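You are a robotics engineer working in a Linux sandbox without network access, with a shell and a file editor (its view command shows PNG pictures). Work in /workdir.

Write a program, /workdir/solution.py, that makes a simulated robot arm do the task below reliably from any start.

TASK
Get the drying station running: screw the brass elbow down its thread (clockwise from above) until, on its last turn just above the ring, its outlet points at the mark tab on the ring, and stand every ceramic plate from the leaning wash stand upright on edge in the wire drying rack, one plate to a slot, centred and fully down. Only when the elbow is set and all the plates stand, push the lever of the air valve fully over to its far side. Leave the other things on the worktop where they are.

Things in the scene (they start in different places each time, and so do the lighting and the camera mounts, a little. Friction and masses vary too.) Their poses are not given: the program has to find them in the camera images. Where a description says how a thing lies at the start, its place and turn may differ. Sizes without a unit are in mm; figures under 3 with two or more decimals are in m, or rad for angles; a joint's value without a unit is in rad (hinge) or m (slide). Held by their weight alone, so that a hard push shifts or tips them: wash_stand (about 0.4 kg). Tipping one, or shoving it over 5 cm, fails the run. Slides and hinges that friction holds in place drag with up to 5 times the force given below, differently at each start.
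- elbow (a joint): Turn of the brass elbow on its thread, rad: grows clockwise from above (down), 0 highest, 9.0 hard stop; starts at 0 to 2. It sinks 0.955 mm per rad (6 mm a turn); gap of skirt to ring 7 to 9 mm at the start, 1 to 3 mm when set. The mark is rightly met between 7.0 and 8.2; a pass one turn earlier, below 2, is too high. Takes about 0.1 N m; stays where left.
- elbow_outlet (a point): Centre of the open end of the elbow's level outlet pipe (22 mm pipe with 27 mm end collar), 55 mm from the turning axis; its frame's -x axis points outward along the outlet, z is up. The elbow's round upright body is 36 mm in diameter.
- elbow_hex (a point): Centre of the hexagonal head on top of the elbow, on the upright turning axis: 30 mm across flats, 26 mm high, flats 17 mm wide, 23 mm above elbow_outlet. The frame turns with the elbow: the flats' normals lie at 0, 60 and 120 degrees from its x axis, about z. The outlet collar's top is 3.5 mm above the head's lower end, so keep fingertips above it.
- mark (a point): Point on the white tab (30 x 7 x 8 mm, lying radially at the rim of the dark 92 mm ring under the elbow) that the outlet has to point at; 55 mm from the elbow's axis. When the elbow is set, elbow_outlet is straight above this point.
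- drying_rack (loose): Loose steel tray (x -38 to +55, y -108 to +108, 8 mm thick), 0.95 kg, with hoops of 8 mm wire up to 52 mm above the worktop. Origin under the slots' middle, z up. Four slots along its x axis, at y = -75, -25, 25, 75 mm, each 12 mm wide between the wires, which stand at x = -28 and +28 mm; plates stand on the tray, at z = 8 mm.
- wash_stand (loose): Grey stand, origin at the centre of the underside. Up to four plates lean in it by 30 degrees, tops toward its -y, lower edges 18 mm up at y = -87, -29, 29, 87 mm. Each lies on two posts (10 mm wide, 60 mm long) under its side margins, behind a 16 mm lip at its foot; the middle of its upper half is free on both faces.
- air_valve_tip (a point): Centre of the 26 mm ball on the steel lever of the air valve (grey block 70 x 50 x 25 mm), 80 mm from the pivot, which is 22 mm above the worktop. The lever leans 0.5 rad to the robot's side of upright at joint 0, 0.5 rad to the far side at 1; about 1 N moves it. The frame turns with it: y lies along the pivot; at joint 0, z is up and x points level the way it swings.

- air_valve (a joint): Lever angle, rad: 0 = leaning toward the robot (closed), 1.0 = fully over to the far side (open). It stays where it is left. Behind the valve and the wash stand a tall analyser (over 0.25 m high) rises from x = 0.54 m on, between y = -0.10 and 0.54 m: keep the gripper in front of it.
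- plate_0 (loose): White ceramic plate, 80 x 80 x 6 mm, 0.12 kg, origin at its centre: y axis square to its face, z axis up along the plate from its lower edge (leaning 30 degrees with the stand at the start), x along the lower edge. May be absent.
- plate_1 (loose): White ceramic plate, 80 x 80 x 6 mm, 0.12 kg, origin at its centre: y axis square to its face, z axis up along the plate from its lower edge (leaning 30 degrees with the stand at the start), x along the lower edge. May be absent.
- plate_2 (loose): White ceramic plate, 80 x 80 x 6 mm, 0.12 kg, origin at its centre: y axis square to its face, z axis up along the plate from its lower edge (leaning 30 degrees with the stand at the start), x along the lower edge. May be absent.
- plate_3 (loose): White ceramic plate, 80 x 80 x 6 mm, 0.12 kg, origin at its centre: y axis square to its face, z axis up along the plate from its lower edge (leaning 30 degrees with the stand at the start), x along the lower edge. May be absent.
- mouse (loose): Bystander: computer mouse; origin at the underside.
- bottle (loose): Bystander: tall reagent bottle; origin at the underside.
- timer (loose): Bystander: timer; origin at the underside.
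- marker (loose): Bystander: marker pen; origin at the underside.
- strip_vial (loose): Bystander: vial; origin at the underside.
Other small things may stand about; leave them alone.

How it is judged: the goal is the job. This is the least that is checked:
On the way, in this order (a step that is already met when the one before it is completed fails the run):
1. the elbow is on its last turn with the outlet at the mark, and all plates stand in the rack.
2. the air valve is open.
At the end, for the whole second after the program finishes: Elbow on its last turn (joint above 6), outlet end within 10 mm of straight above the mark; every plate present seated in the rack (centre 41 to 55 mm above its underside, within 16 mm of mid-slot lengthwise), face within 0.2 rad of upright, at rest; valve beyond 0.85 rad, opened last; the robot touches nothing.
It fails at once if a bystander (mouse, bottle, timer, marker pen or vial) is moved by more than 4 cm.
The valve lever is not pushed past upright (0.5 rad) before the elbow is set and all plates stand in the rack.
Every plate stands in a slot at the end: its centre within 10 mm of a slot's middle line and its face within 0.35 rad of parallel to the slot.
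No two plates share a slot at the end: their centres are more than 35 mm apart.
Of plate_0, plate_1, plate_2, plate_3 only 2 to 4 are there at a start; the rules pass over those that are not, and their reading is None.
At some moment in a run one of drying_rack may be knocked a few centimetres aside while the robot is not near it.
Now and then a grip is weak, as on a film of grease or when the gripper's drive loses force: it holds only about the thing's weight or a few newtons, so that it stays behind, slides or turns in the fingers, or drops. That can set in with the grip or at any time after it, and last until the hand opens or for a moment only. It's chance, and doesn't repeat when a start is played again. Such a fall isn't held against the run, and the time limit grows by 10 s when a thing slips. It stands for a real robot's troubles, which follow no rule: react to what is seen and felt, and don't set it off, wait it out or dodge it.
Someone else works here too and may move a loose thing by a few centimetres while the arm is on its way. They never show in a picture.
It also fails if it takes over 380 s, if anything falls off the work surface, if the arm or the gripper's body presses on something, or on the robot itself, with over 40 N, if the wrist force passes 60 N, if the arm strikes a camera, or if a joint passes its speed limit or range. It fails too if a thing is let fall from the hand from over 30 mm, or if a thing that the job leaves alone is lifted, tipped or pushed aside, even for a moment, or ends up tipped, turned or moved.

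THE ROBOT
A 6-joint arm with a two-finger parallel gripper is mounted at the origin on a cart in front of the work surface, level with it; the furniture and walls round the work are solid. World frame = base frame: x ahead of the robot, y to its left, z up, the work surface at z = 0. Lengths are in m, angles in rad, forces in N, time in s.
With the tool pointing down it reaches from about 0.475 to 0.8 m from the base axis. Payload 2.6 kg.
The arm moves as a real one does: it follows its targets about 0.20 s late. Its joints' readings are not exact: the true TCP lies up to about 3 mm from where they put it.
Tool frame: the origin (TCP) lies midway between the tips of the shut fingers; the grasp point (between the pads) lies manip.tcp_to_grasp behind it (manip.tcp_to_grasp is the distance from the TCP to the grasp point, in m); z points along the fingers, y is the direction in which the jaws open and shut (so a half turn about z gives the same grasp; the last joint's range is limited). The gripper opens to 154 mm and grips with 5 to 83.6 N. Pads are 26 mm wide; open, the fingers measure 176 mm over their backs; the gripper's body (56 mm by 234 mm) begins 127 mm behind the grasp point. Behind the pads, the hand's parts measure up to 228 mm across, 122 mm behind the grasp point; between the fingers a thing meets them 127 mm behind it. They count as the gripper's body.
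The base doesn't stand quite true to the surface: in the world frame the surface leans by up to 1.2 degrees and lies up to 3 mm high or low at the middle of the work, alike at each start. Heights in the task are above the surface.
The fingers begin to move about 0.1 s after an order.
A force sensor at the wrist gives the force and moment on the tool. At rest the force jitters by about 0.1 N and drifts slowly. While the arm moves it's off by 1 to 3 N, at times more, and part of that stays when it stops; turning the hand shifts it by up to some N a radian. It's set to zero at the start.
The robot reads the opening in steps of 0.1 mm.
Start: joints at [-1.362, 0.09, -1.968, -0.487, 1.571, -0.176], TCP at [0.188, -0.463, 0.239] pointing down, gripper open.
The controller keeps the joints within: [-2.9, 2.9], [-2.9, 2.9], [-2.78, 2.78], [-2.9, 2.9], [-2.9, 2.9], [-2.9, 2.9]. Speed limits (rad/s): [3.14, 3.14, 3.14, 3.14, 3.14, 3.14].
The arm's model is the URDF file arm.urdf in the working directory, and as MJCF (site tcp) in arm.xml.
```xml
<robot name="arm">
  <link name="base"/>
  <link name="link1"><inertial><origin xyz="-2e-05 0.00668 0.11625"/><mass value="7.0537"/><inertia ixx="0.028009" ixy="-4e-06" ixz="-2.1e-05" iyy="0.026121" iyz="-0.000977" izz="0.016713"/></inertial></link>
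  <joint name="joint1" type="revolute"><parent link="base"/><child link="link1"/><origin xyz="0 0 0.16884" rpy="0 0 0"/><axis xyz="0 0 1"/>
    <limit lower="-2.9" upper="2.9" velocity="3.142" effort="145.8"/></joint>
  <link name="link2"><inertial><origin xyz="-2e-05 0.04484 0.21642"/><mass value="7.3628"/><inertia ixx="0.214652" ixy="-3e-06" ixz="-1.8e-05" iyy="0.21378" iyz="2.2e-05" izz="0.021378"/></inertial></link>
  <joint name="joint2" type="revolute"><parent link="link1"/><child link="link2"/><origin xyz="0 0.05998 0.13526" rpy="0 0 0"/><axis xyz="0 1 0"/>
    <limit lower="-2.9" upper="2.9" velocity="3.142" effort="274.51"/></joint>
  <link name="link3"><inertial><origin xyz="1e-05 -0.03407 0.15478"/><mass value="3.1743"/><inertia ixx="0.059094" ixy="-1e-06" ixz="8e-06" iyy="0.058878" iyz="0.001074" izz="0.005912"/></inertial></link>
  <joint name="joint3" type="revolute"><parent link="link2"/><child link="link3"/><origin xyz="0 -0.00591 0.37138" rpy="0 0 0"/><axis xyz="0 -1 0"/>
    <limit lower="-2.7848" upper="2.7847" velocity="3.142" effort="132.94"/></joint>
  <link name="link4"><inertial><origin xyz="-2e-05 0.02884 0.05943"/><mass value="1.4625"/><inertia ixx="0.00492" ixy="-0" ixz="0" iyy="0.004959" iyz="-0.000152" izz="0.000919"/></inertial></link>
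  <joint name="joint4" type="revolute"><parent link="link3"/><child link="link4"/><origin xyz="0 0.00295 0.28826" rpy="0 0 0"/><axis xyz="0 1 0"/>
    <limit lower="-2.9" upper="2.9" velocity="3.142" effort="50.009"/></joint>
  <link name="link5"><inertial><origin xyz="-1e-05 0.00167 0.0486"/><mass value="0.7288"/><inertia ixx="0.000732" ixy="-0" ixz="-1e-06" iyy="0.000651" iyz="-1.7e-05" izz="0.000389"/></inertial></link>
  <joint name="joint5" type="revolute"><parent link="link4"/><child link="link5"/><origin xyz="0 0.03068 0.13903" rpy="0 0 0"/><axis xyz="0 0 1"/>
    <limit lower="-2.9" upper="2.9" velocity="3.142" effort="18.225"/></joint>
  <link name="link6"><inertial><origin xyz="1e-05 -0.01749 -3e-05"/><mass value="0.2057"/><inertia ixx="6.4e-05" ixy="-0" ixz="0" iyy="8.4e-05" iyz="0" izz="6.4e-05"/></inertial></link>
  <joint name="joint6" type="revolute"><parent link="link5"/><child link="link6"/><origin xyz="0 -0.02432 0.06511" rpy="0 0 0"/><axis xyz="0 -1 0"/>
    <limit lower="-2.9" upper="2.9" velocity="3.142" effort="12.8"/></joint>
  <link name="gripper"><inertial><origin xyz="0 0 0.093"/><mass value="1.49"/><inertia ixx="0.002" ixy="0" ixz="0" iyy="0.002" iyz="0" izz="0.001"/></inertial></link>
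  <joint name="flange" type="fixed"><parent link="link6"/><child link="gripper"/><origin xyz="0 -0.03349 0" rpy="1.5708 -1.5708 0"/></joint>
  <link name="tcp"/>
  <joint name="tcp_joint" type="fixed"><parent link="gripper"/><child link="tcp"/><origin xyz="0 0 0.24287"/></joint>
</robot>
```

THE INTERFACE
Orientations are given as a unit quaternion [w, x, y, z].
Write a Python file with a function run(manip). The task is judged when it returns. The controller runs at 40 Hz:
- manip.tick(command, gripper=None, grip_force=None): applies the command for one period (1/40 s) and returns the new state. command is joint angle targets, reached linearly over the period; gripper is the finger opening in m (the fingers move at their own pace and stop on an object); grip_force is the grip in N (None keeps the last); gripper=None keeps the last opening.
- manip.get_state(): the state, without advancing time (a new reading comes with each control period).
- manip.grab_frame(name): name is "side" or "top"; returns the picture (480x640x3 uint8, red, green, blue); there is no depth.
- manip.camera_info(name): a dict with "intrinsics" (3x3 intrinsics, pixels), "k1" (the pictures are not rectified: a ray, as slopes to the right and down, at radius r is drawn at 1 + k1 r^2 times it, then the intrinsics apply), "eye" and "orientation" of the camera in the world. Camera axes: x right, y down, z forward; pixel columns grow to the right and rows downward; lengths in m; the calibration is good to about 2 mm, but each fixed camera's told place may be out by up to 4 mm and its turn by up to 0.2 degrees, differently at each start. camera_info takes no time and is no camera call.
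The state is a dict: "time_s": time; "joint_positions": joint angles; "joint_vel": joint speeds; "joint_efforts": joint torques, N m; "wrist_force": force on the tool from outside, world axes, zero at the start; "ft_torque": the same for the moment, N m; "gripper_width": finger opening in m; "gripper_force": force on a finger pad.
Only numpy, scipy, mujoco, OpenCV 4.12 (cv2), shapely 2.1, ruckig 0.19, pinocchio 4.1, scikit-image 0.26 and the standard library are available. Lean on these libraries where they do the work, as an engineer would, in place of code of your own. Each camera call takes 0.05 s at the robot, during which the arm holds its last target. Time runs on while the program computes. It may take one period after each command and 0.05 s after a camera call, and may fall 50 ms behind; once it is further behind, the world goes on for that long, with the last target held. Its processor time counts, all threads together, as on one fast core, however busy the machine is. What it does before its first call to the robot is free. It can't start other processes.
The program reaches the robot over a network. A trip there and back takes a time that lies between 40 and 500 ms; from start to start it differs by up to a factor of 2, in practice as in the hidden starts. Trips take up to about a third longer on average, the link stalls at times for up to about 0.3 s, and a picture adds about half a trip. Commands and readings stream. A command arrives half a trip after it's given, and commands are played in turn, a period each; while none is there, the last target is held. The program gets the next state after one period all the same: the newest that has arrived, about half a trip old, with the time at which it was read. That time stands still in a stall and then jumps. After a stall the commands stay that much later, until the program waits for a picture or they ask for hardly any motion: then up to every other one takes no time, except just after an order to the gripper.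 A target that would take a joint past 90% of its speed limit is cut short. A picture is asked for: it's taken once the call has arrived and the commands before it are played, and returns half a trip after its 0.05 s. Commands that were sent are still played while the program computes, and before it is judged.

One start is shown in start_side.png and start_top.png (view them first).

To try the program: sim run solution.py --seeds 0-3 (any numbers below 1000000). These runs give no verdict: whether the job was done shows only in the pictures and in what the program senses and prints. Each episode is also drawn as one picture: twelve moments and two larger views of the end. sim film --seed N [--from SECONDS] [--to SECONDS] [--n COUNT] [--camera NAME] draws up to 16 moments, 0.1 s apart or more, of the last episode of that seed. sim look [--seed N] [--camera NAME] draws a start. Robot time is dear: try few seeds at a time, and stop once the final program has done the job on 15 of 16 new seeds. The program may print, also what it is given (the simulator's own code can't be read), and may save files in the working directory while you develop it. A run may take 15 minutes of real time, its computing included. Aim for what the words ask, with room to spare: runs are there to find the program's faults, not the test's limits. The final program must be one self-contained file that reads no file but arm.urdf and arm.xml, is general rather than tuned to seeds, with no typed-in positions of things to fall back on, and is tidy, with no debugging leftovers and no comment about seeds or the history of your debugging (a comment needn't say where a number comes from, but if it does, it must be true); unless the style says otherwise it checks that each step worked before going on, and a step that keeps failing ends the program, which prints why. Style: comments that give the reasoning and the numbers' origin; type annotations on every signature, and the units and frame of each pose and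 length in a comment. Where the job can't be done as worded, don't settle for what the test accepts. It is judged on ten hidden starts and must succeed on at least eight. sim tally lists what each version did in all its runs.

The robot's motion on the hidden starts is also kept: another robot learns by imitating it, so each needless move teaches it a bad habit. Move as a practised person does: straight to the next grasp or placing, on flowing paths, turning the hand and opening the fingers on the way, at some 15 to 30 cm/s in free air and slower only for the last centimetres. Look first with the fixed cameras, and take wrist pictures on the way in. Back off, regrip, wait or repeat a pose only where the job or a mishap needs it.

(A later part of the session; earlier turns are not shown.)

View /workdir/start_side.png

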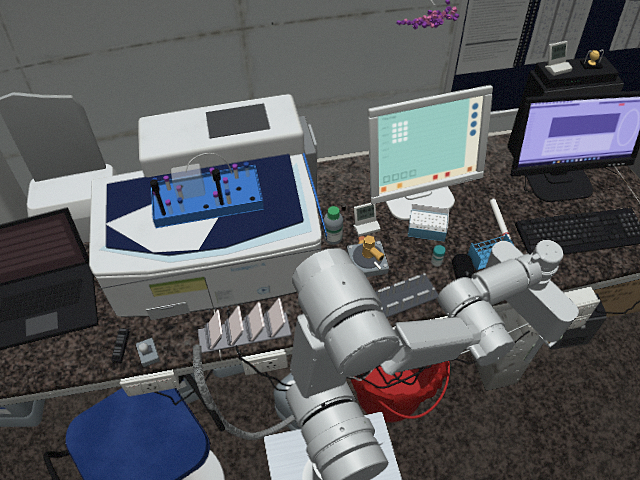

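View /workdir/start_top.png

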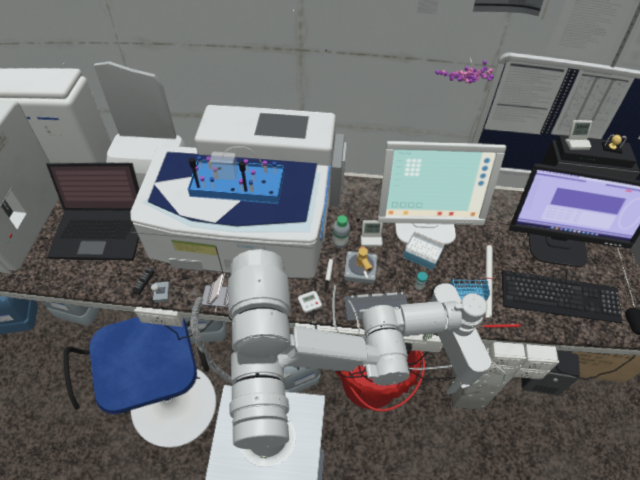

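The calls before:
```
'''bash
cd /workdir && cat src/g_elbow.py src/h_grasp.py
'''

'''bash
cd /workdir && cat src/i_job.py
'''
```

```text
# ---------------------------------------------------------------------------------------------
# The elbow
# ---------------------------------------------------------------------------------------------

HEX_OPENING = 0.060  # m: 12 mm each side of the corners, more than the cameras are out
# A light first grip cannot push hard on a head that is off centre. The working grip holds 0.37 N m
# by the 17 mm flats alone, and about twice that with friction; more would only let greater side
# forces through. After a slip, the strong grip holds the stiffest thread (0.5 N m) without friction.
HEX_FEEL, HEX_GRIP, HEX_STRONG_GRIP = 6.0, 22.0, 32.0
# The hand yields to force at this rate (m/s per N), less in z, where the arm is stiffest. At some
# 8 and 20 N/mm, the force then dies away in about 0.7 s, slowly enough for 0.5 s of delay.
YIELD = np.array([0.00018, 0.00018, 0.00008])
HEX_DEPTH = 0.004  # m below the head's centre: the fingertips stay 5 mm above the outlet's collar
SCREW_SPEED = 1.8  # rad/s
MARK_TOLERANCE = 0.09  # rad: half of the 10 mm allowed at the outlet


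class Elbow:
    """The elbow as seen and felt, and the work of screwing it down."""

    def __init__(self, arm: Arm, seen: Array) -> None:
        self.arm, self.seen = arm, seen
        self.axis = seen[:2].copy()  # (x, y), m
        self.mark = seen[4]  # bearing, rad
        # From 0..2 to 7..8.2 is a turn of 5 to 8.2 rad; only one such turn ends at the mark.
        self.to_go = 6.6 + wrap(seen[3] - self.mark - 6.6)  # rad, clockwise
        self.final_height = HEX_HEIGHT - THREAD * self.to_go
        self.confirmed = False
        # Least squares for the axis: the cameras' word (good to about 5 mm), then each touch.
        self.weight = np.eye(2) / 0.005 ** 2
        self.weighted_sum = self.weight @ self.axis

    def params(self) -> Array:
        """The parameters of `elbow_model` as now believed."""
        return np.array([*self.axis, self.seen[2], self.mark + self.to_go, self.mark,
                         self.final_height + THREAD * self.to_go])

    def off_mark(self) -> bool:
        """Whether there is turning left to do, as far as is known."""
        return not self.confirmed and abs(self.to_go) > 0.02

    def grip_pose(self, yaw: float) -> Array:
        """The hand round the head, at `yaw` (rad)."""
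        return hand((*self.axis, self.params()[5] - HEX_DEPTH), yaw)

    def touch(self, pose: Array, off_centre: float, worth: float) -> None:
        """Take in that the axis lies `off_centre` (m) along the jaws' travel from the hand at `pose`.

        One grip says nothing across the pads, but the hand turns, and so every direction comes up.
        """
        jaws = hand_axes(pose)[:2, 1]
        weight = worth / 0.0005 ** 2
        self.weight = self.weight + weight * np.outer(jaws, jaws)
        self.weighted_sum = self.weighted_sum + weight * jaws * (jaws @ pose[:2] + off_centre)
        self.axis = np.linalg.solve(self.weight, self.weighted_sum)

    def yaw_range(self) -> tuple[float, float]:
        """The yaws (rad) that the wrist and the analyser leave, round the one with the body along x."""
        middle = self.arm.inverse(self.grip_pose(0.0))[0]
        ends = []
        for step in (-0.04, 0.04):
            yaw = -np.pi / 2
            while abs(yaw + step - middle) < WRIST_RANGE and clear_of_analyser(self.grip_pose(yaw + step)):
                yaw += step
            ends.append(yaw)
        return ends[0], ends[1]

    def next_stroke(self) -> tuple[float, float]:
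        """The yaw to grip at and the clockwise angle to turn (rad): few strokes, ending near yaw 0."""
        low, high = self.yaw_range()
        # The pads meet two flats when the hand's yaw is 30 degrees off the outlet, or 60 more.
        starts = np.arange(low + (self.mark + self.to_go + np.pi / 6 - low) % (np.pi / 3), high, np.pi / 3)
        if len(starts) == 0:
            raise Failure("the analyser leaves no room to grip the elbow")
        rooms = starts - low if self.to_go > 0 else high - starts
        needed = abs(self.to_go)
        stroke = needed if needed <= rooms.max() else min(needed / 2, rooms.max())
        starts, stroke = starts[rooms >= stroke], np.copysign(stroke, self.to_go)
        return starts[np.argmin(np.abs(starts - stroke))], stroke

    def reach(self, yaw: float, way_out: Sequence[Leg]) -> None:
        """Bring the open fingers round the head at `yaw` (rad), by `way_out` unless they are round it already."""
        arm, goal = self.arm, self.grip_pose(yaw)
        if np.linalg.norm(arm.pose[:3] - goal[:3]) < 0.015:
            arm.move(Leg(goal, opening=HEX_OPENING))
        else:
            arm.move(*way_out, Leg(shifted(goal, 0.055 * Z), opening=HEX_OPENING),
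                     Leg(shifted(goal, 0.025 * Z), 0.12), Leg(goal, 0.05))
        arm.hold(0.6, lambda: arm.arrived(0.005))

    def screw(self, angle: float, grip: float) -> bool:
        """Grip with `grip` (N) and turn clockwise by `angle` (rad); False if the head slipped or bound."""
        arm = self.arm
        rest = arm.force(6)
        arm.order_fingers(0.0, HEX_FEEL)
        arm.await_grip()
        if not 0.028 < arm.width < 0.052:
            return False
        # Off centre, one finger arrives first: the gap left tells how far, the force which way.
        push = (arm.force() - rest) @ hand_axes(arm.pose)[:, 1]
        self.touch(arm.felt(), np.sign(push) * (arm.width - HEX_FLATS) / 2 if abs(push) > 4 else 0.0, 1.0)
        if np.linalg.norm(self.axis - arm.pose[:2]) > 0.003:
            arm.move(Leg(self.grip_pose(arm.pose[3]), 0.04))
        arm.grip = grip
        if not arm.hold(1.0, lambda: arm.width < HEX_FLATS + 0.0012):
            return False
        rates = np.full(max(1, round(abs(angle) / SCREW_SPEED / PERIOD)), 1.0)
        rates = np.convolve(rates, np.hanning(36))  # 0.9 s to speed, for the axis to be felt out
        rates = np.concatenate([rates * angle / rates.sum(), np.zeros(8)])  # and the arm's lag
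        last_yaw, give = arm.felt()[3], np.zeros(3)
        for rate in rates:
            felt, load = arm.felt(), arm.force() - rest
            # The head forces the fingers apart as it slips: 2 mm are about 0.13 rad.
            if arm.width > HEX_FLATS + 0.002 or np.linalg.norm(load) > 45:
                return False
            if arm.width < HEX_FLATS + 0.0005:
                self.touch(felt, 0.0, abs(felt[3] - last_yaw) / 0.15)
            last_yaw = felt[3]
            self.to_go -= rate
            give = np.clip(give + YIELD * load * PERIOD, -0.004, 0.004)
            goal = shifted(self.grip_pose(arm.pose[3] - rate), give)
            # Held off centre across the pads, the hand must circle the axis. It gives way by most
            # of that offset, and the rest eases it to the middle.
            across = hand_axes(felt)[:2, 0] @ (felt[:2] - self.axis)
            goal[:2] += 0.6 * across * hand_axes(goal)[:2, 0]
            goal[:2] = arm.pose[:2] + 0.3 * (goal[:2] - arm.pose[:2])
            arm.send(goal)
        return True

    def stroke(self, grip: float, way_out: Sequence[Leg]) -> bool:
        """One stroke towards the mark, ending with the fingers opening; False if it went wrong."""
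        yaw, angle = self.next_stroke()
        self.reach(yaw, way_out)
        held = self.screw(angle, grip)
        self.arm.order_fingers(HEX_OPENING)
        return held

    def check(self, view: View) -> bool:
        """Update the turn still to go from `view`; False if the outlet does not show in it."""
        outlet = find_outlet(view, self.params())
        if outlet is None:
            return False
        self.to_go = outlet - self.mark
        self.confirmed = abs(self.to_go) < MARK_TOLERANCE
        return True


# ---------------------------------------------------------------------------------------------
# Grasps on a plate. A plate's pose is its centre (m) and its axes: along the lower edge, square
# to the face, and up the plate.
# ---------------------------------------------------------------------------------------------

PAD_WIDTH, FINGER_THICKNESS = 0.026, 0.011
GRIP_DEPTH = 0.027  # m from the top edge to the fingertips: the whole pad is on the plate


@dataclass
class Grasp:
    """How a plate is taken, and how the hand must then be to hold it upright."""
    pose: Array  # the hand, when taking it
    opening: float  # m, on the way in
    thickness: float  # m, between the fingers
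    upright: Array  # the hand's (yaw, roll, pitch), rad, when the plate stands along x
    foot: Array  # m from the TCP to the middle of the lower edge, at that time
    slot: int | None = None  # where it has to go, if not every slot leaves room for the hand

    @property
    def by_edges(self) -> bool:
        """Whether the plate is held across its width rather than by its faces."""
        return self.thickness > PLATE_THICKNESS

    def holding(self, foot: Array, yaw: float) -> Array:
        """The hand pose that stands the plate on `foot` (m), turned by `yaw` (rad)."""
        return hand(foot - turn(Z, yaw) @ self.foot, *(self.upright + (yaw, 0, 0)))


def angles_of(axes: Array) -> Array:
    """(yaw, roll, pitch), rad, of a hand with the tool's `axes`."""
    return Rotation.from_matrix(axes @ FINGERS_DOWN).as_euler("ZXY")


def face_grasp(centre: Array, axes: Array, opening: float = 0.050) -> Grasp:
    """Pinch the faces from beyond the top edge, with the fingers `opening` (m) apart on the way in."""
    square = hand(centre + (PLATE_SIZE / 2 - GRIP_DEPTH) * axes[:, 2], *angles_of(axes @ FINGERS_DOWN))
    pose = leaned_clear(square)
    return Grasp(pose, opening, PLATE_THICKNESS, (pose - square)[3:], (GRIP_DEPTH - PLATE_SIZE) * Z)


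def edge_grasps(centre: Array, axes: Array, slant: float, opening: float) -> list[Grasp]:
    """Grasps across the side edges of a plate that lies face up, the hand slanted towards its top edge.

    Slanted by `slant` (rad) now, the hand need only tip by 90 degrees less that to stand the plate
    up. There are four, since the hand and the standing plate can each be half a turn round.
    """
    back = np.array([0.0, np.cos(slant), np.sin(slant)])  # from the fingertips to the wrist; plate's frame
    # The pads' lower corners reach to 1 mm above the plate's underside, halfway to its top edge.
    tcp = np.array([0.0, -0.002, 0.020]) + PAD_WIDTH / 2 * np.array([0.0, np.sin(slant), -np.cos(slant)])
    grasps = []
    for jaws in (X, -X):
        tool = np.column_stack([np.cross(jaws, -back), jaws, -back])
        pose = hand(centre + axes @ tcp, *angles_of(axes @ tool))
        grasps += [Grasp(pose, opening, PLATE_SIZE, angles_of(way @ tool), -way @ (tcp + PLATE_SIZE / 2 * Z))
                   for way in (turn(Z, np.pi), np.eye(3))]
    return grasps


def surface_points(mesh: Mesh) -> Array:
    """Points (m) spread over the faces of `mesh`."""
    u, v = (grid.reshape(-1, 1) for grid in np.meshgrid(np.linspace(0, 1, 9), np.linspace(0, 1, 9)))
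    blend = np.hstack([(1 - u) * (1 - v), u * (1 - v), u * v, (1 - u) * v])
    return np.unique(np.round((blend @ mesh.quads).reshape(-1, 3) / 0.003), axis=0) * 0.003


def room_for_hand(pose: Array, opening: float, points: Array) -> float:
    """The least distance (m) from `points` to the hand at `pose` with its fingers `opening` (m) apart."""
    axes = hand_axes(pose)
    # The things whose places are not known all stand lower than this, near the stand and the rack.
    if not clear_of_analyser(pose) or (HAND_CORNERS @ axes[2] + pose[2]).min() < 0.075:
        return 0.0
    local = (points - pose[:3]) @ axes
    local[:, 1] = np.abs(local[:, 1])  # one finger stands for both
    finger = (np.array([0, (opening + FINGER_THICKNESS) / 2, -0.07]), np.array([PAD_WIDTH, FINGER_THICKNESS, 0.14]))
    return min(np.linalg.norm(np.maximum(np.abs(local - middle) - size / 2, 0), axis=1).min()
               for middle, size in (finger, (BODY_CENTRE, BODY_SIZE + 0.016)))


def lowest_fingertip(grasp: Grasp) -> float:
    """The height (m) of the open fingers' lowest corner."""
    return grasp.pose[2] - np.abs(hand_axes(grasp.pose)[2, :2]) @ (PAD_WIDTH / 2, grasp.opening / 2 + FINGER_THICKNESS)


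def candidate_grasps(centre: Array, axes: Array) -> list[tuple[float, Grasp]]:
    """Every grasp worth trying on a plate that lies anyhow, each with a merit worth about so many m of room."""
    found = []
    for quarter in range(8):  # a square plate looks the same in eight attitudes
        turned = axes @ turn(Z, np.pi * (quarter // 4)) @ turn(Y, np.pi / 2 * quarter)
        if turned[2, 2] > 0.6 and turned[0, 0] > 0.0:  # this edge is up, and the wrist need not turn far
            with suppress(Failure):
                found += [(0.01 * turned[2, 2] + 0.1 * opening, face_grasp(centre, turned, opening))
                          for opening in (0.044, 0.030)]
        if turned[2, 1] > 0.6:  # this face is up
            for slant, play in product((0.25, 0.45, 0.65), (0.018, 0.010)):
                found += [(0.003 * slant + 0.3 * play, grasp) for grasp in edge_grasps(centre, turned, slant, PLATE_SIZE + play)
                          if hand_axes(grasp.pose)[2, 2] < -0.7]
    # On a plate that lies on the worktop, not quite level, a fingertip would be in the worktop.
    sunk = [max(0.0, 0.001 - lowest_fingertip(grasp)) for _, grasp in found]
    return [(merit - depth, replace(grasp, pose=shifted(grasp.pose, depth * Z)))
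            for (merit, grasp), depth in zip(found, sunk) if depth < 0.003]
```

```text
# ---------------------------------------------------------------------------------------------
# The job
# ---------------------------------------------------------------------------------------------

# The arm is stiff (15 N/mm) and hears of a touch 0.4 s late. So a plate is carried firmly but put
# down in a light grip, in which it slides up if it meets the tray or a wire. Held by its edges it
# rests on the pads' corners only, and needs more.
FACE_GRIP, EDGE_GRIP = 25.0, 30.0
LIGHT_GRIP, LIGHT_EDGE_GRIP = 6.0, 9.0
OVER_PLATES = CARRY_HEIGHT - TRAY_TOP - (PLATE_SIZE - GRIP_DEPTH)  # m from the tray to a carried plate
PRESS = 0.004  # m that the hand goes on after the plate should be down, to be sure that it is
OFF_CENTRE = 0.010  # m along its slot, of the 16 mm allowed, beyond which a plate is put right
STRAY_DEPTH = (BENCH_FRONT + 0.02, ANALYSER.bounds[0])  # x (m) at which a fallen plate can lie
MISHAPS = 8  # after so many, the program gives up


class Station:
    """What is known about the worktop, and the steps of the job."""

    def __init__(self, arm: Arm) -> None:
        self.arm = arm
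        top, side = arm.look("top"), arm.look("side")
        # Each camera is out by some mm. Both see the valve: moving each by half their disagreement
        # makes them agree, and takes out part of the error.
        by_top, by_side = find_valve(top), find_valve(side)
        half = (by_side - by_top)[:2] / 2
        top.camera.eye[:2] += half
        side.camera.eye[:2] -= half
        self.valve = (by_top + by_side) / 2  # as in `valve_model`
        self.first_view = top  # it shows the worktop before anything can have fallen on it
        self.elbow = Elbow(arm, find_elbow(top))
        self.stand, self.bays = find_stand(side)  # (x, y, yaw), and the bays with a plate
        self.rack: Array | None = None  # (x, y, yaw); the arm hides it at the start
        self.racked: dict[int, Array] = {}  # as in `rack_model`
        self.unchecked: set[int] = set()  # slots whose plate has not been seen since it was put there
        self.strays = 0  # plates that are neither in the stand nor in the rack
        self.lost_at = 0.0  # y (m) of the hand when it last lost a plate
        # m that things by the stand lie farther out than they look, as the first plate racked shows.
        self.depth_error: float | None = None
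        self.way_out: list[Leg] = []  # out of the last step; it is run into the next move
        self.mishaps = 0

    def work(self) -> None:
        """Do whatever is still wanting, mishaps first, and open the valve once nothing is."""
        self.set_elbow()
        while True:
            if self.strays:
                self.recover_stray()
            elif self.elbow.off_mark():
                self.mishap(f"the outlet is {self.elbow.to_go:.2f} rad from the mark")
                self.set_elbow()
            elif self.off_centre():
                self.centre_plate(self.off_centre()[0])
            elif self.bays:
                self.move_plate()
            elif self.inspect():
                break
        self.open_valve()
        # A knock on the rack meanwhile may have slid plates along their slots.
        self.see_rack(self.arm.look("top"))
        while self.off_centre():
            self.rise()
            self.centre_plate(self.off_centre()[0])
            self.find_rack_again()
        if self.strays:
            raise Failure("a plate has left the rack since the valve was opened")
        offsets = ", ".join(f"{off[0] * 1000:+.0f}" for off in self.racked.values())
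        print(f"Done: the outlet is {self.elbow.to_go:+.2f} rad from the mark, the plates stand {offsets} mm "
              "from mid-slot, and the valve is open.")

    def mishap(self, what: str) -> None:
        """Report something that went wrong, and give up if too much has."""
        self.mishaps += 1
        if self.mishaps > MISHAPS:
            raise Failure(f"too many mishaps, the last being that {what}")
        print(f"Mishap: {what}.")

    # Getting about

    def go(self, *legs: Leg, cancel: Guard | None = None) -> bool:
        """Leave the last place and follow `legs`, in one motion; False if cancelled."""
        legs, self.way_out = (*self.way_out, *legs), []
        return self.arm.move(*legs, cancel=cancel)

    def way_end(self) -> Array:
        """The hand pose at the end of the way out."""
        return self.way_out[-1].goal if self.way_out else self.arm.pose

    def rise(self) -> None:
        """Make the way out end at carrying height, with the hand not tipped far."""
        if self.way_end()[2] < CARRY_HEIGHT - 0.02:
            self.way_out.append(Leg(shifted(self.way_end(), (CARRY_HEIGHT - self.way_end()[2]) * Z), 0.2))
        if abs(self.way_end()[5]) > 0.8:  # turned while tipped, the wrist would sweep half the worktop
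            self.way_out.append(Leg(hand(self.way_end()[:3], self.way_end()[3])))

    def clear_view(self, mesh: Mesh, *names: str) -> list[View]:
        """Step aside, no further than needed, and take pictures in which the arm does not hide `mesh`."""
        self.rise()
        # Along the worktop's front, where the hand clears the analyser and all that stands about.
        poses = [hand((0.47, y, CARRY_HEIGHT + 0.02), 0.0) for y in np.arange(-0.60, 0.56, 0.05)]
        self.go(Leg(max(poses, key=lambda pose: min(
            0.97, *(self.arm.would_see(name, pose, mesh) for name in names)) - 0.1 * abs(pose[1] - self.way_end()[1]))))
        self.arm.hold(0.6, lambda: self.arm.arrived(0.01))
        return [self.arm.look(name) for name in names]

    # Keeping track of things

    def stand_mesh(self, pose: Array) -> Mesh:
        """The stand with its plates, at `pose` (x, y, yaw)."""
        return stand_model(pose, self.bays)

    def rack_mesh(self, pose: Array) -> Mesh:
        """The rack with its plates, at `pose` (x, y, yaw)."""
        return rack_model(pose, self.racked)

    def scene(self) -> Mesh:
        """All the things whose places are known."""
        return join(elbow_model(self.elbow.params()), valve_model(self.valve),
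                    self.stand_mesh(self.stand), self.rack_mesh(self.rack))

    def see_stand(self, view: View) -> bool:
        """Update the stand and its plates from the side camera's `view`; False if it does not show well."""
        pose, likeness = follow(view, self.stand_mesh, self.stand, 0.008)
        if likeness < GOOD_LIKENESS or view.share_seen(self.stand_mesh(pose)) < 0.45:
            return False
        self.stand = pose
        if not self.strays:  # one lying askew in a bay must not pass for one that leans there properly
            self.bays = filled_bays(view, pose, self.bays)
        return True

    def see_rack(self, view: View) -> bool:
        """Update the rack and its plates from the top camera's `view`; False if it does not show well."""
        if not self.elbow.confirmed:
            self.elbow.check(view)
        if self.rack is None:
            pose, likeness = locate(view, self.rack_mesh, BESIDE_ANALYSER, YAWS)
        else:
            pose, likeness = follow(view, self.rack_mesh, self.rack, 0.002)
        if view.share_seen(self.rack_mesh(pose)) < 0.6 or likeness < 0.55:
            return False
        knocked = self.rack is not None and np.linalg.norm((pose - self.rack)[:2]) > 0.004
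        if knocked:
            self.unchecked = set(self.racked)
        for slot in [s for s in self.unchecked if view.share_seen(racked_plate(s, self.racked[s]).placed(pose)) > 0.8]:
            self.unchecked.discard(slot)
            self.racked[slot] = refit_racked(view, pose, self.racked, slot)
            others = {s: off for s, off in self.racked.items() if s != slot}
            if evidence(view, rack_model(pose, others), racked_plate(slot, self.racked[slot]).placed(pose)) < 10:
                self.mishap("a plate is missing from its slot")
                self.racked, self.strays, self.lost_at = others, self.strays + 1, pose[1]
        if self.racked and (knocked or likeness < GOOD_LIKENESS):
            pose, likeness = fit([view], self.rack_mesh, pose, POSE_STEPS)
        if likeness < GOOD_LIKENESS and not self.strays:
            return False
        if knocked:
            print(f"The rack has moved by {np.linalg.norm((pose - self.rack)[:2]) * 1000:.0f} mm.")
        if self.depth_error is None and self.racked and not self.unchecked:
            undisturbed = not knocked and self.mishaps == 0
            self.depth_error = float(np.clip(self.racked[max(self.racked)][0], -0.008, 0.008)) if undisturbed else 0.0
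        self.rack = pose
        return True

    def find_stand_again(self) -> None:
        """Step aside for a full view of the stand."""
        if not self.see_stand(*self.clear_view(self.stand_mesh(self.stand), "side")):
            raise Failure("the wash stand is not to be seen")

    def find_rack_again(self) -> None:
        """Step aside for a full view of the rack."""
        where = slab(BESIDE_ANALYSER) if self.rack is None else self.rack_mesh(self.rack)
        if not self.see_rack(*self.clear_view(where, "top")):
            raise Failure("the drying rack is not to be seen")

    def find_outlet_again(self) -> None:
        """Step aside for a full view of the elbow."""
        sweep = rod("brass", (*self.elbow.axis, 0.03), (*self.elbow.axis, 0.1), 0.06)
        if not self.elbow.check(*self.clear_view(sweep, "top")):
            raise Failure("the elbow's outlet is not to be seen")

    # The elbow

    def set_elbow(self) -> None:
        """Screw the elbow to the mark. The arm hides it meanwhile, so a later picture confirms it."""
        arm, elbow, grip = self.arm, self.elbow, HEX_GRIP
        self.rise()
        while elbow.off_mark():
            held = elbow.stroke(grip, self.way_out)
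            self.align_cameras()
            if held and not elbow.off_mark():
                self.see_stand(arm.look("side"))  # while the fingers open
            arm.await_release(HEX_FLATS + 0.002)
            self.way_out = [Leg(shifted(arm.pose, 0.05 * Z), 0.15)]
            if not held:
                self.mishap("the elbow's head slipped or bound in the fingers")
                self.find_outlet_again()
                grip = HEX_STRONG_GRIP

    def align_cameras(self) -> None:
        """Shift the cameras, and all seen with them, so that the elbow shows where it was felt.

        This takes out the errors of cameras and joint readings together, close to the rack, whose
        slots leave only 3 mm to each side of a plate.
        """
        error = self.elbow.axis - self.elbow.seen[:2]
        for camera in self.arm.cameras.values():
            camera.eye[:2] += error
        for pose in (self.elbow.seen, self.valve, self.stand, *([] if self.rack is None else [self.rack])):
            pose[:2] += error

    # The plates

    def bay_plate(self, bay: int) -> tuple[Array, Array]:
        """Centre (m) and axes of a plate that leans properly in `bay`."""
        axes = turn(Z, self.stand[2]) @ turn(X, LEAN)
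        return on_bench(self.stand, (0, BAYS[bay], BAY_HEIGHT)) + PLATE_SIZE / 2 * axes[:, 2], axes

    def slot_foot(self, slot: int, along: float = 0.0) -> Array:
        """The point (m) on the tray in the middle of `slot`, or `along` (m) it from there."""
        return on_bench(self.rack, (along, SLOTS[slot], TRAY_TOP))

    def free_slots(self) -> list[int]:
        """The free slots, best first: clear of the analyser, and near, as the arm hides less of the rack there."""
        free = set(range(len(SLOTS))) - set(self.racked)
        return sorted(free, key=lambda s: (not clear_of_analyser(hand(self.slot_foot(s), self.rack[2])), -s))

    def off_centre(self) -> list[int]:
        """The slots whose plates were seen too far from the middle."""
        return [slot for slot, off in self.racked.items() if abs(off[0]) > OFF_CENTRE]

    def take(self, grasp: Grasp, *approach: Leg, glance: bool = False) -> bool:
        """Move in along `approach` and grip; False, with the fingers open, if that fails.

        With `glance`, the rack is looked at while the fingers close.
        """
        arm, grip = self.arm, EDGE_GRIP if grasp.by_edges else FACE_GRIP
        if not arm.move(*approach, bump=arm.pushed(-hand_axes(grasp.pose)[:, 2], 7.0)):
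            self.mishap("the fingers met something on the way to a plate")
            return False
        arm.order_fingers(0.0, grip)
        if glance:
            self.see_rack(arm.look("top"))
        arm.await_grip()
        # The pads' corners sink some mm into a plate's edges.
        sound = abs(arm.width - grasp.thickness) < (0.006 if grasp.by_edges else 0.002)
        if sound and arm.hold(0.3, lambda: arm.state["gripper_force"] > 0.7 * grip):
            return True
        self.mishap(f"the fingers hold {arm.width * 1000:.1f} mm with {arm.state['gripper_force']:.0f} N")
        arm.order_fingers(grasp.opening)
        arm.await_release(grasp.thickness)
        return False

    def move_plate(self) -> None:
        """Take a plate from the stand to the rack."""
        arm = self.arm
        bay = min(self.bays)  # plates lean towards the lower bays, so this one has none in its way
        grasp = face_grasp(*self.bay_plate(bay))
        hover = backed(grasp.pose, 0.06)
        self.go(Leg(shifted(hover, (0, -0.05, 0.04)), opening=grasp.opening), Leg(hover, 0.2))
        if not unmoved(arm.look("side"), self.stand_mesh, self.stand, 0.005):
            self.mishap("the wash stand is not where it was")
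            self.find_stand_again()
            return
        taken = self.take(grasp, Leg(backed(grasp.pose, 0.04), 0.12), Leg(grasp.pose, NEAR_SPEED), glance=True)
        self.way_out = self.lift_out(grasp)
        self.bays.discard(bay)
        if taken:
            self.put(replace(grasp, foot=grasp.foot + (self.depth_error or 0.0) * X))
        else:  # it may have been disturbed, so it is looked for afresh
            self.strays, self.lost_at = self.strays + 1, grasp.pose[1]

    def lift_out(self, grasp: Grasp) -> list[Leg]:
        """Draw the plate out along its face, until it is clear of the stand's posts."""
        # The shoulder is slow to break loose from its friction, which bends the first few cm of the
        # path some 3 mm towards the stand's lip; so the aim is that much the other way.
        aside = 0.003 * hand_axes(grasp.pose)[:, 1]
        return [Leg(shifted(backed(grasp.pose, 0.01), aside), 0.05), Leg(backed(grasp.pose, 0.10), 0.22)]

    def put(self, grasp: Grasp) -> None:
        """Stand the plate in hand in the rack, or count it as a stray if it is lost on the way."""
        arm = self.arm

        def lost() -> bool:
            return arm.width < grasp.thickness / 2

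        def above(slot: int, height: float) -> Array:
            pose = grasp.holding(self.slot_foot(slot) + height * Z, self.rack[2])
            # Leaned away from the analyser, the plate lands on a corner and the tray squares it in the fingers.
            return pose if grasp.by_edges else leaned_clear(pose)

        if self.rack is None:
            self.find_rack_again()
        aside, just_seen = 0.0, False  # m across the slot, tried after the plate has met a wire
        while not lost():
            slot = self.free_slots()[0] if grasp.slot is None else grasp.slot
            hover = above(max(slot, 1), OVER_PLATES)  # over slot 0 the arm would hide the rack
            if grasp.by_edges:  # turned, but tipped only after the look
                hover = hand(hover[:3], hover[3])
            if not self.go(Leg(hover), cancel=lost):
                break
            if not just_seen and not unmoved(arm.look("top"), self.rack_mesh, self.rack, 0.0025):
                self.mishap("the rack is not where it was")
            elif lost():
                break
            else:
                goal = shifted(above(slot, -PRESS), turn(Z, self.rack[2]) @ Y * aside)
                if self.lower(grasp, goal, lost):
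                    self.release(grasp, slot)
                    return
                if lost():
                    break
                self.mishap("the plate met a wire of the rack")
                grasp, aside = self.after_bump(grasp, goal, aside)
            self.find_rack_again()
            just_seen = True
        self.mishap("the plate slipped out of the fingers")
        self.strays, self.lost_at = self.strays + 1, arm.felt()[1]

    def lower(self, grasp: Grasp, goal: Array, lost: Guard) -> bool:
        """Lower the plate into the slot until the hand is at `goal`; False if it lands on a wire or is `lost`."""
        arm = self.arm
        if grasp.by_edges:
            arm.move(Leg(shifted(goal, OVER_PLATES * Z)))
            arm.hold(0.8, arm.arrived)
        pressed, arm.grip = arm.pushed(Z, 4.5), LIGHT_EDGE_GRIP if grasp.by_edges else LIGHT_GRIP

        def on_wire() -> bool:  # lower down, it is rubbing in the slot or has hung low and met the tray
            return pressed() and arm.felt()[2] > goal[2] + 0.036

        legs = (Leg(shifted(goal, (OVER_PLATES - 0.01) * Z), 0.15), Leg(shifted(goal, 0.065 * Z), 0.15),
                Leg(goal, NEAR_SPEED / 2 if grasp.by_edges else NEAR_SPEED))
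        if not arm.move(*legs, bump=lambda: lost() or on_wire()):
            return False
        arm.hold(0.8, lambda: arm.felt()[2] < goal[2] + PRESS + 0.002)
        return not lost()

    def after_bump(self, grasp: Grasp, goal: Array, aside: float) -> tuple[Grasp, float]:
        """The grasp after the plate has slid up in it, and the next offset to try across the slot (m)."""
        arm, lowest = self.arm, self.arm.felt()
        for _ in range(24):  # the arm's overshoot shows only now
            arm.send(arm.pose)
            lowest = min(lowest, arm.felt(), key=lambda pose: pose[2])
        arm.grip = EDGE_GRIP if grasp.by_edges else FACE_GRIP
        slid = np.clip(HOOP_TOP - TRAY_TOP - (lowest[2] - goal[2] - PRESS), 0.0, 0.03)
        # A wire's round shoulder pushes the hand towards the slot. Lacking that hint, try each side.
        pushed = (lowest - goal)[:3] @ turn(Z, self.rack[2]) @ Y
        aside = aside + 0.003 * np.sign(pushed) if abs(pushed) > 0.002 else (-aside if aside > 0 else 0.004 - aside)
        return replace(grasp, foot=grasp.foot + slid * Z), aside

    def release(self, grasp: Grasp, slot: int) -> None:
        """Let go of the plate in `slot`."""
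        arm = self.arm
        arm.order_fingers(grasp.thickness + 0.022)
        self.racked[slot] = np.zeros(4)
        self.unchecked.add(slot)
        self.see_stand(arm.look("side"))  # while the fingers open
        arm.await_release(grasp.thickness)
        self.way_out = [Leg(shifted(arm.pose, 0.065 * Z), 0.2)]
        if grasp.by_edges:
            self.rise()

    def centre_plate(self, slot: int) -> None:
        """Slide the plate in `slot` to the middle."""
        along = self.racked[slot][0]
        self.mishap(f"a plate stands {along * 1000:+.0f} mm from the middle of its slot")
        grasp = face_grasp(self.slot_foot(slot, along) + PLATE_SIZE / 2 * Z, turn(Z, self.rack[2]), 0.036)
        self.go(Leg(shifted(grasp.pose, 0.07 * Z), opening=grasp.opening))
        if not self.take(grasp, Leg(shifted(grasp.pose, 0.04 * Z), 0.12), Leg(grasp.pose, 0.04)):
            self.find_rack_again()
            return
        goal = leaned_clear(grasp.holding(self.slot_foot(slot), self.rack[2]))
        self.arm.move(Leg(shifted(grasp.pose, 0.008 * Z), 0.04), Leg(shifted(goal, 0.008 * Z), 0.04))
        self.arm.grip = LIGHT_GRIP
        self.arm.move(Leg(shifted(goal, -PRESS * Z), 0.04))
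        self.release(grasp, slot)

    # Plates that have gone astray

    def support(self, place: Array, axes: Array) -> float:
        """The height (m) on which a plate over `place` (m), with `axes`, most likely rests."""
        if (np.abs(within(self.stand, place)) < (0.045, 0.13)).all():
            return BAY_HEIGHT - PLATE_THICKNESS / 2 * np.sin(LEAN)
        if (np.abs(within(self.rack, place)) < (0.045, 0.095)).all():
            return HOOP_TOP if abs(axes[2, 1]) > 0.9 else TRAY_TOP
        return 0.0

    def stray_by_stand(self) -> tuple[View, tuple[Array, Array] | None]:
        """Look for a stray plate on and round the stand; returns the view too."""
        region = (*STRAY_DEPTH, self.stand[1] - 0.16, self.stand[1] + 0.14)
        view, = self.clear_view(slab(region), "side")
        self.see_stand(view)
        nests = [self.bay_plate(bay) for bay in range(len(BAYS)) if bay not in self.bays]
        return view, find_stray([view], self.scene(), [region], nests, self.support)

    def stray_by_rack(self) -> tuple[View, tuple[Array, Array] | None]:
        """Look for a stray plate between the stand and the rack, and on the rack; returns the side view too."""
        gap = (*STRAY_DEPTH, self.rack[1] + 0.1, self.stand[1] - 0.13)
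        own = (STRAY_DEPTH[0], 0.59, self.rack[1] - 0.15, self.rack[1] + 0.1)
        top, side = self.clear_view(join(slab(gap), slab(own)), "top", "side")
        self.see_rack(top)
        # The cameras were made to agree at the valve; over here the rack does that better.
        side = replace(side, camera=deepcopy(side.camera))
        side.camera.eye[:2] += (self.rack - fit([side], self.rack_mesh, self.rack, (0.001, 0.001, 0), 20)[0])[:2]
        nests = [(self.slot_foot(slot, along), turn(Z, self.rack[2]))
                 for slot in self.free_slots() for along in (-0.05, -0.025, 0.0, 0.025, 0.05)]
        # The timer is as white as a plate, and would pass for a part of one that lies against it.
        views = [without(view, clutter_points(self.first_view, self.scene(), gap)) for view in (side, top)]
        return side, find_stray(views, self.scene(), [gap, own], nests, self.support)

    def choose_grasp(self, centre: Array, axes: Array, view: View) -> Grasp:
        """The grasp on a stray plate that leaves the hand most room, when taking it and in the rack."""
        points = np.concatenate([surface_points(self.scene()),
                                 clutter_points(view, join(self.scene(), plate_mesh(centre, axes)), around(centre, 0.1))])
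        choices = []
        for merit, grasp in candidate_grasps(centre, axes):
            room = min(0.006, room_for_hand(grasp.pose, grasp.opening, points))
            if room < 0.001 or not self.arm.at_ease(grasp.pose):
                continue
            if not grasp.by_edges:
                choices.append((merit + room, grasp))
                continue
            for slot in self.free_slots():
                end = grasp.holding(self.slot_foot(slot), self.rack[2])
                if room_for_hand(end, grasp.thickness + 0.022, points) > 0.003 \
                        and all(self.arm.at_ease(pose) for pose in (end, shifted(end, OVER_PLATES * Z))):
                    choices.append((merit + room - 0.0003 * abs(end[3] - grasp.pose[3]), replace(grasp, slot=slot)))
                    break
        if not choices:
            raise Failure("a fallen plate lies where the fingers cannot get at it")
        return max(choices, key=lambda choice: choice[0])[1]

    def recover_stray(self) -> None:
        """Find a plate that was lost, and take it to the rack from wherever it lies."""
        searches = [self.stray_by_stand, self.stray_by_rack]
        for look_there in searches if self.lost_at > self.stand[1] - 0.15 else reversed(searches):
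            view, found = look_there()
            if found is not None:
                break
        else:
            raise Failure("a lost plate is nowhere to be seen; it may have bounced off the worktop")
        centre, axes = found
        print(f"Found a stray plate at {np.round(centre, 3)}, {np.arccos(abs(axes[2, 1])):.2f} rad from flat.")
        if abs(axes[2, 1]) > np.cos(0.17):  # flat, as far as the cameras can tell
            axes = Rotation.align_vectors(np.sign(axes[2, 1]) * Z, axes[:, 1])[0].as_matrix() @ axes
            centre = resting(centre, axes, self.support(centre, axes))
        along, across = within(self.rack, centre)
        for slot in self.free_slots():
            if abs(across - SLOTS[slot]) < 0.007 and abs(along) < 0.02 and centre[2] < 0.052 \
                    and abs(axes[:, 1] @ turn(Z, self.rack[2]) @ Y) > np.cos(0.2):  # it fell into a slot
                self.racked[slot], self.strays = np.array([along, 0, 0, 0]), self.strays - 1
                self.unchecked.add(slot)
                return
        grasp = self.choose_grasp(centre, axes, view)
        hover = backed(grasp.pose, 0.07)
        self.go(Leg(shifted(hover, max(CARRY_HEIGHT - hover[2], 0.02) * Z), opening=grasp.opening), Leg(hover, 0.15))
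        # Slowly, since a fingertip may meet the worktop or something the plate leans on.
        taken = self.take(grasp, Leg(backed(grasp.pose, 0.03), NEAR_SPEED), Leg(grasp.pose, 0.012 if grasp.by_edges else 0.025))
        self.way_out = [] if grasp.by_edges else self.lift_out(grasp)
        self.rise()
        if taken:
            self.strays -= 1
            self.put(grasp)

    # The valve

    def behind_ball(self, angle: float, gap: float = 0.0) -> Array:
        """The shut fingers `gap` (m) short of the ball at the lever's `angle` (rad), tips 9 mm below its centre."""
        centre = on_bench(self.valve, turn(Y, angle - 0.5) @ Z * LEVER + PIVOT_HEIGHT * Z) + (self.depth_error or 0.0) * X
        return leaned_clear(hand(centre - (BALL_RADIUS + PAD_WIDTH / 2 + gap, 0, 0.009), 0.0))

    def go_to_valve(self) -> None:
        """Bring the shut fingers down on the robot's side of the ball."""
        start = self.behind_ball(self.valve[3], 0.02)
        self.go(Leg(shifted(start, (0, -0.06, 0.05)), opening=0.002), Leg(start, 0.2))

    def inspect(self) -> bool:
        """Go to the valve, from where the rest is in view; True if the elbow is set and all plates stand."""
        self.go_to_valve()
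        view = self.arm.look("top")
        self.unchecked, self.elbow.confirmed = set(self.racked), False
        if not self.see_rack(view) or self.unchecked:
            raise Failure("the drying rack and its plates are not to be seen")
        if not self.elbow.confirmed and not self.elbow.off_mark():
            raise Failure("the elbow's outlet is not to be seen")
        if self.elbow.confirmed and not self.strays and not self.off_centre():
            return True
        self.rise()
        return False

    def push_lever(self) -> bool:
        """Push the lever over and back off; True if its stop was felt where it should be."""
        arm, stop = self.arm, self.behind_ball(1.0)
        firm, hard = arm.pushed(-X, 9.0), arm.pushed(-X, 22.0)  # the lever itself takes up to 5 N

        def at_stop() -> bool:
            return hard() or (firm() and arm.felt()[0] > stop[0] - 0.012)

        arc = [Leg(self.behind_ball(angle), 0.09) for angle in (0.0, 0.25, 0.5, 0.7, 0.88) if angle > self.valve[3] - 0.1]
        # The last centimetre is crept: each mm that the news of the stop comes late adds some 6 N.
        stopped = not arm.move(*arc, Leg(self.behind_ball(1.0, -0.011), 0.008), bump=at_stop)
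        short = stop[0] - arm.felt()[0]
        arm.move(Leg(shifted(arm.pose, (-0.03, 0, 0.01)), 0.12))
        print(f"The lever's stop was {'felt' if stopped else 'not felt by'} {-short * 1000:+.0f} mm from where expected.")
        return stopped and short < 0.007

    def open_valve(self) -> None:
        """Push the lever fully over; if its stop was not felt, look where it is and push again."""
        while not self.push_lever():
            self.mishap("the lever's stop was not felt where it should be")
            trials = [np.array([*self.valve[:3], angle]) for angle in np.arange(0.0, 1.01, 0.1)]
            meshes = [valve_model(p) for p in trials]
            view, = self.clear_view(join(*meshes), "side")
            self.valve = fit([view], valve_model, trials[np.argmin(mismatch(view, meshes))], (0.001, 0.001, 0, 0.02))[0]
            if self.valve[3] > 0.93:
                return
            self.go_to_valve()


def run(manip: Any) -> None:
    """Do the job, or print why it cannot be done."""
    try:
        Station(Arm(manip)).work()
    except Failure as failure:
        print(f"Stopped: {failure}.")
```

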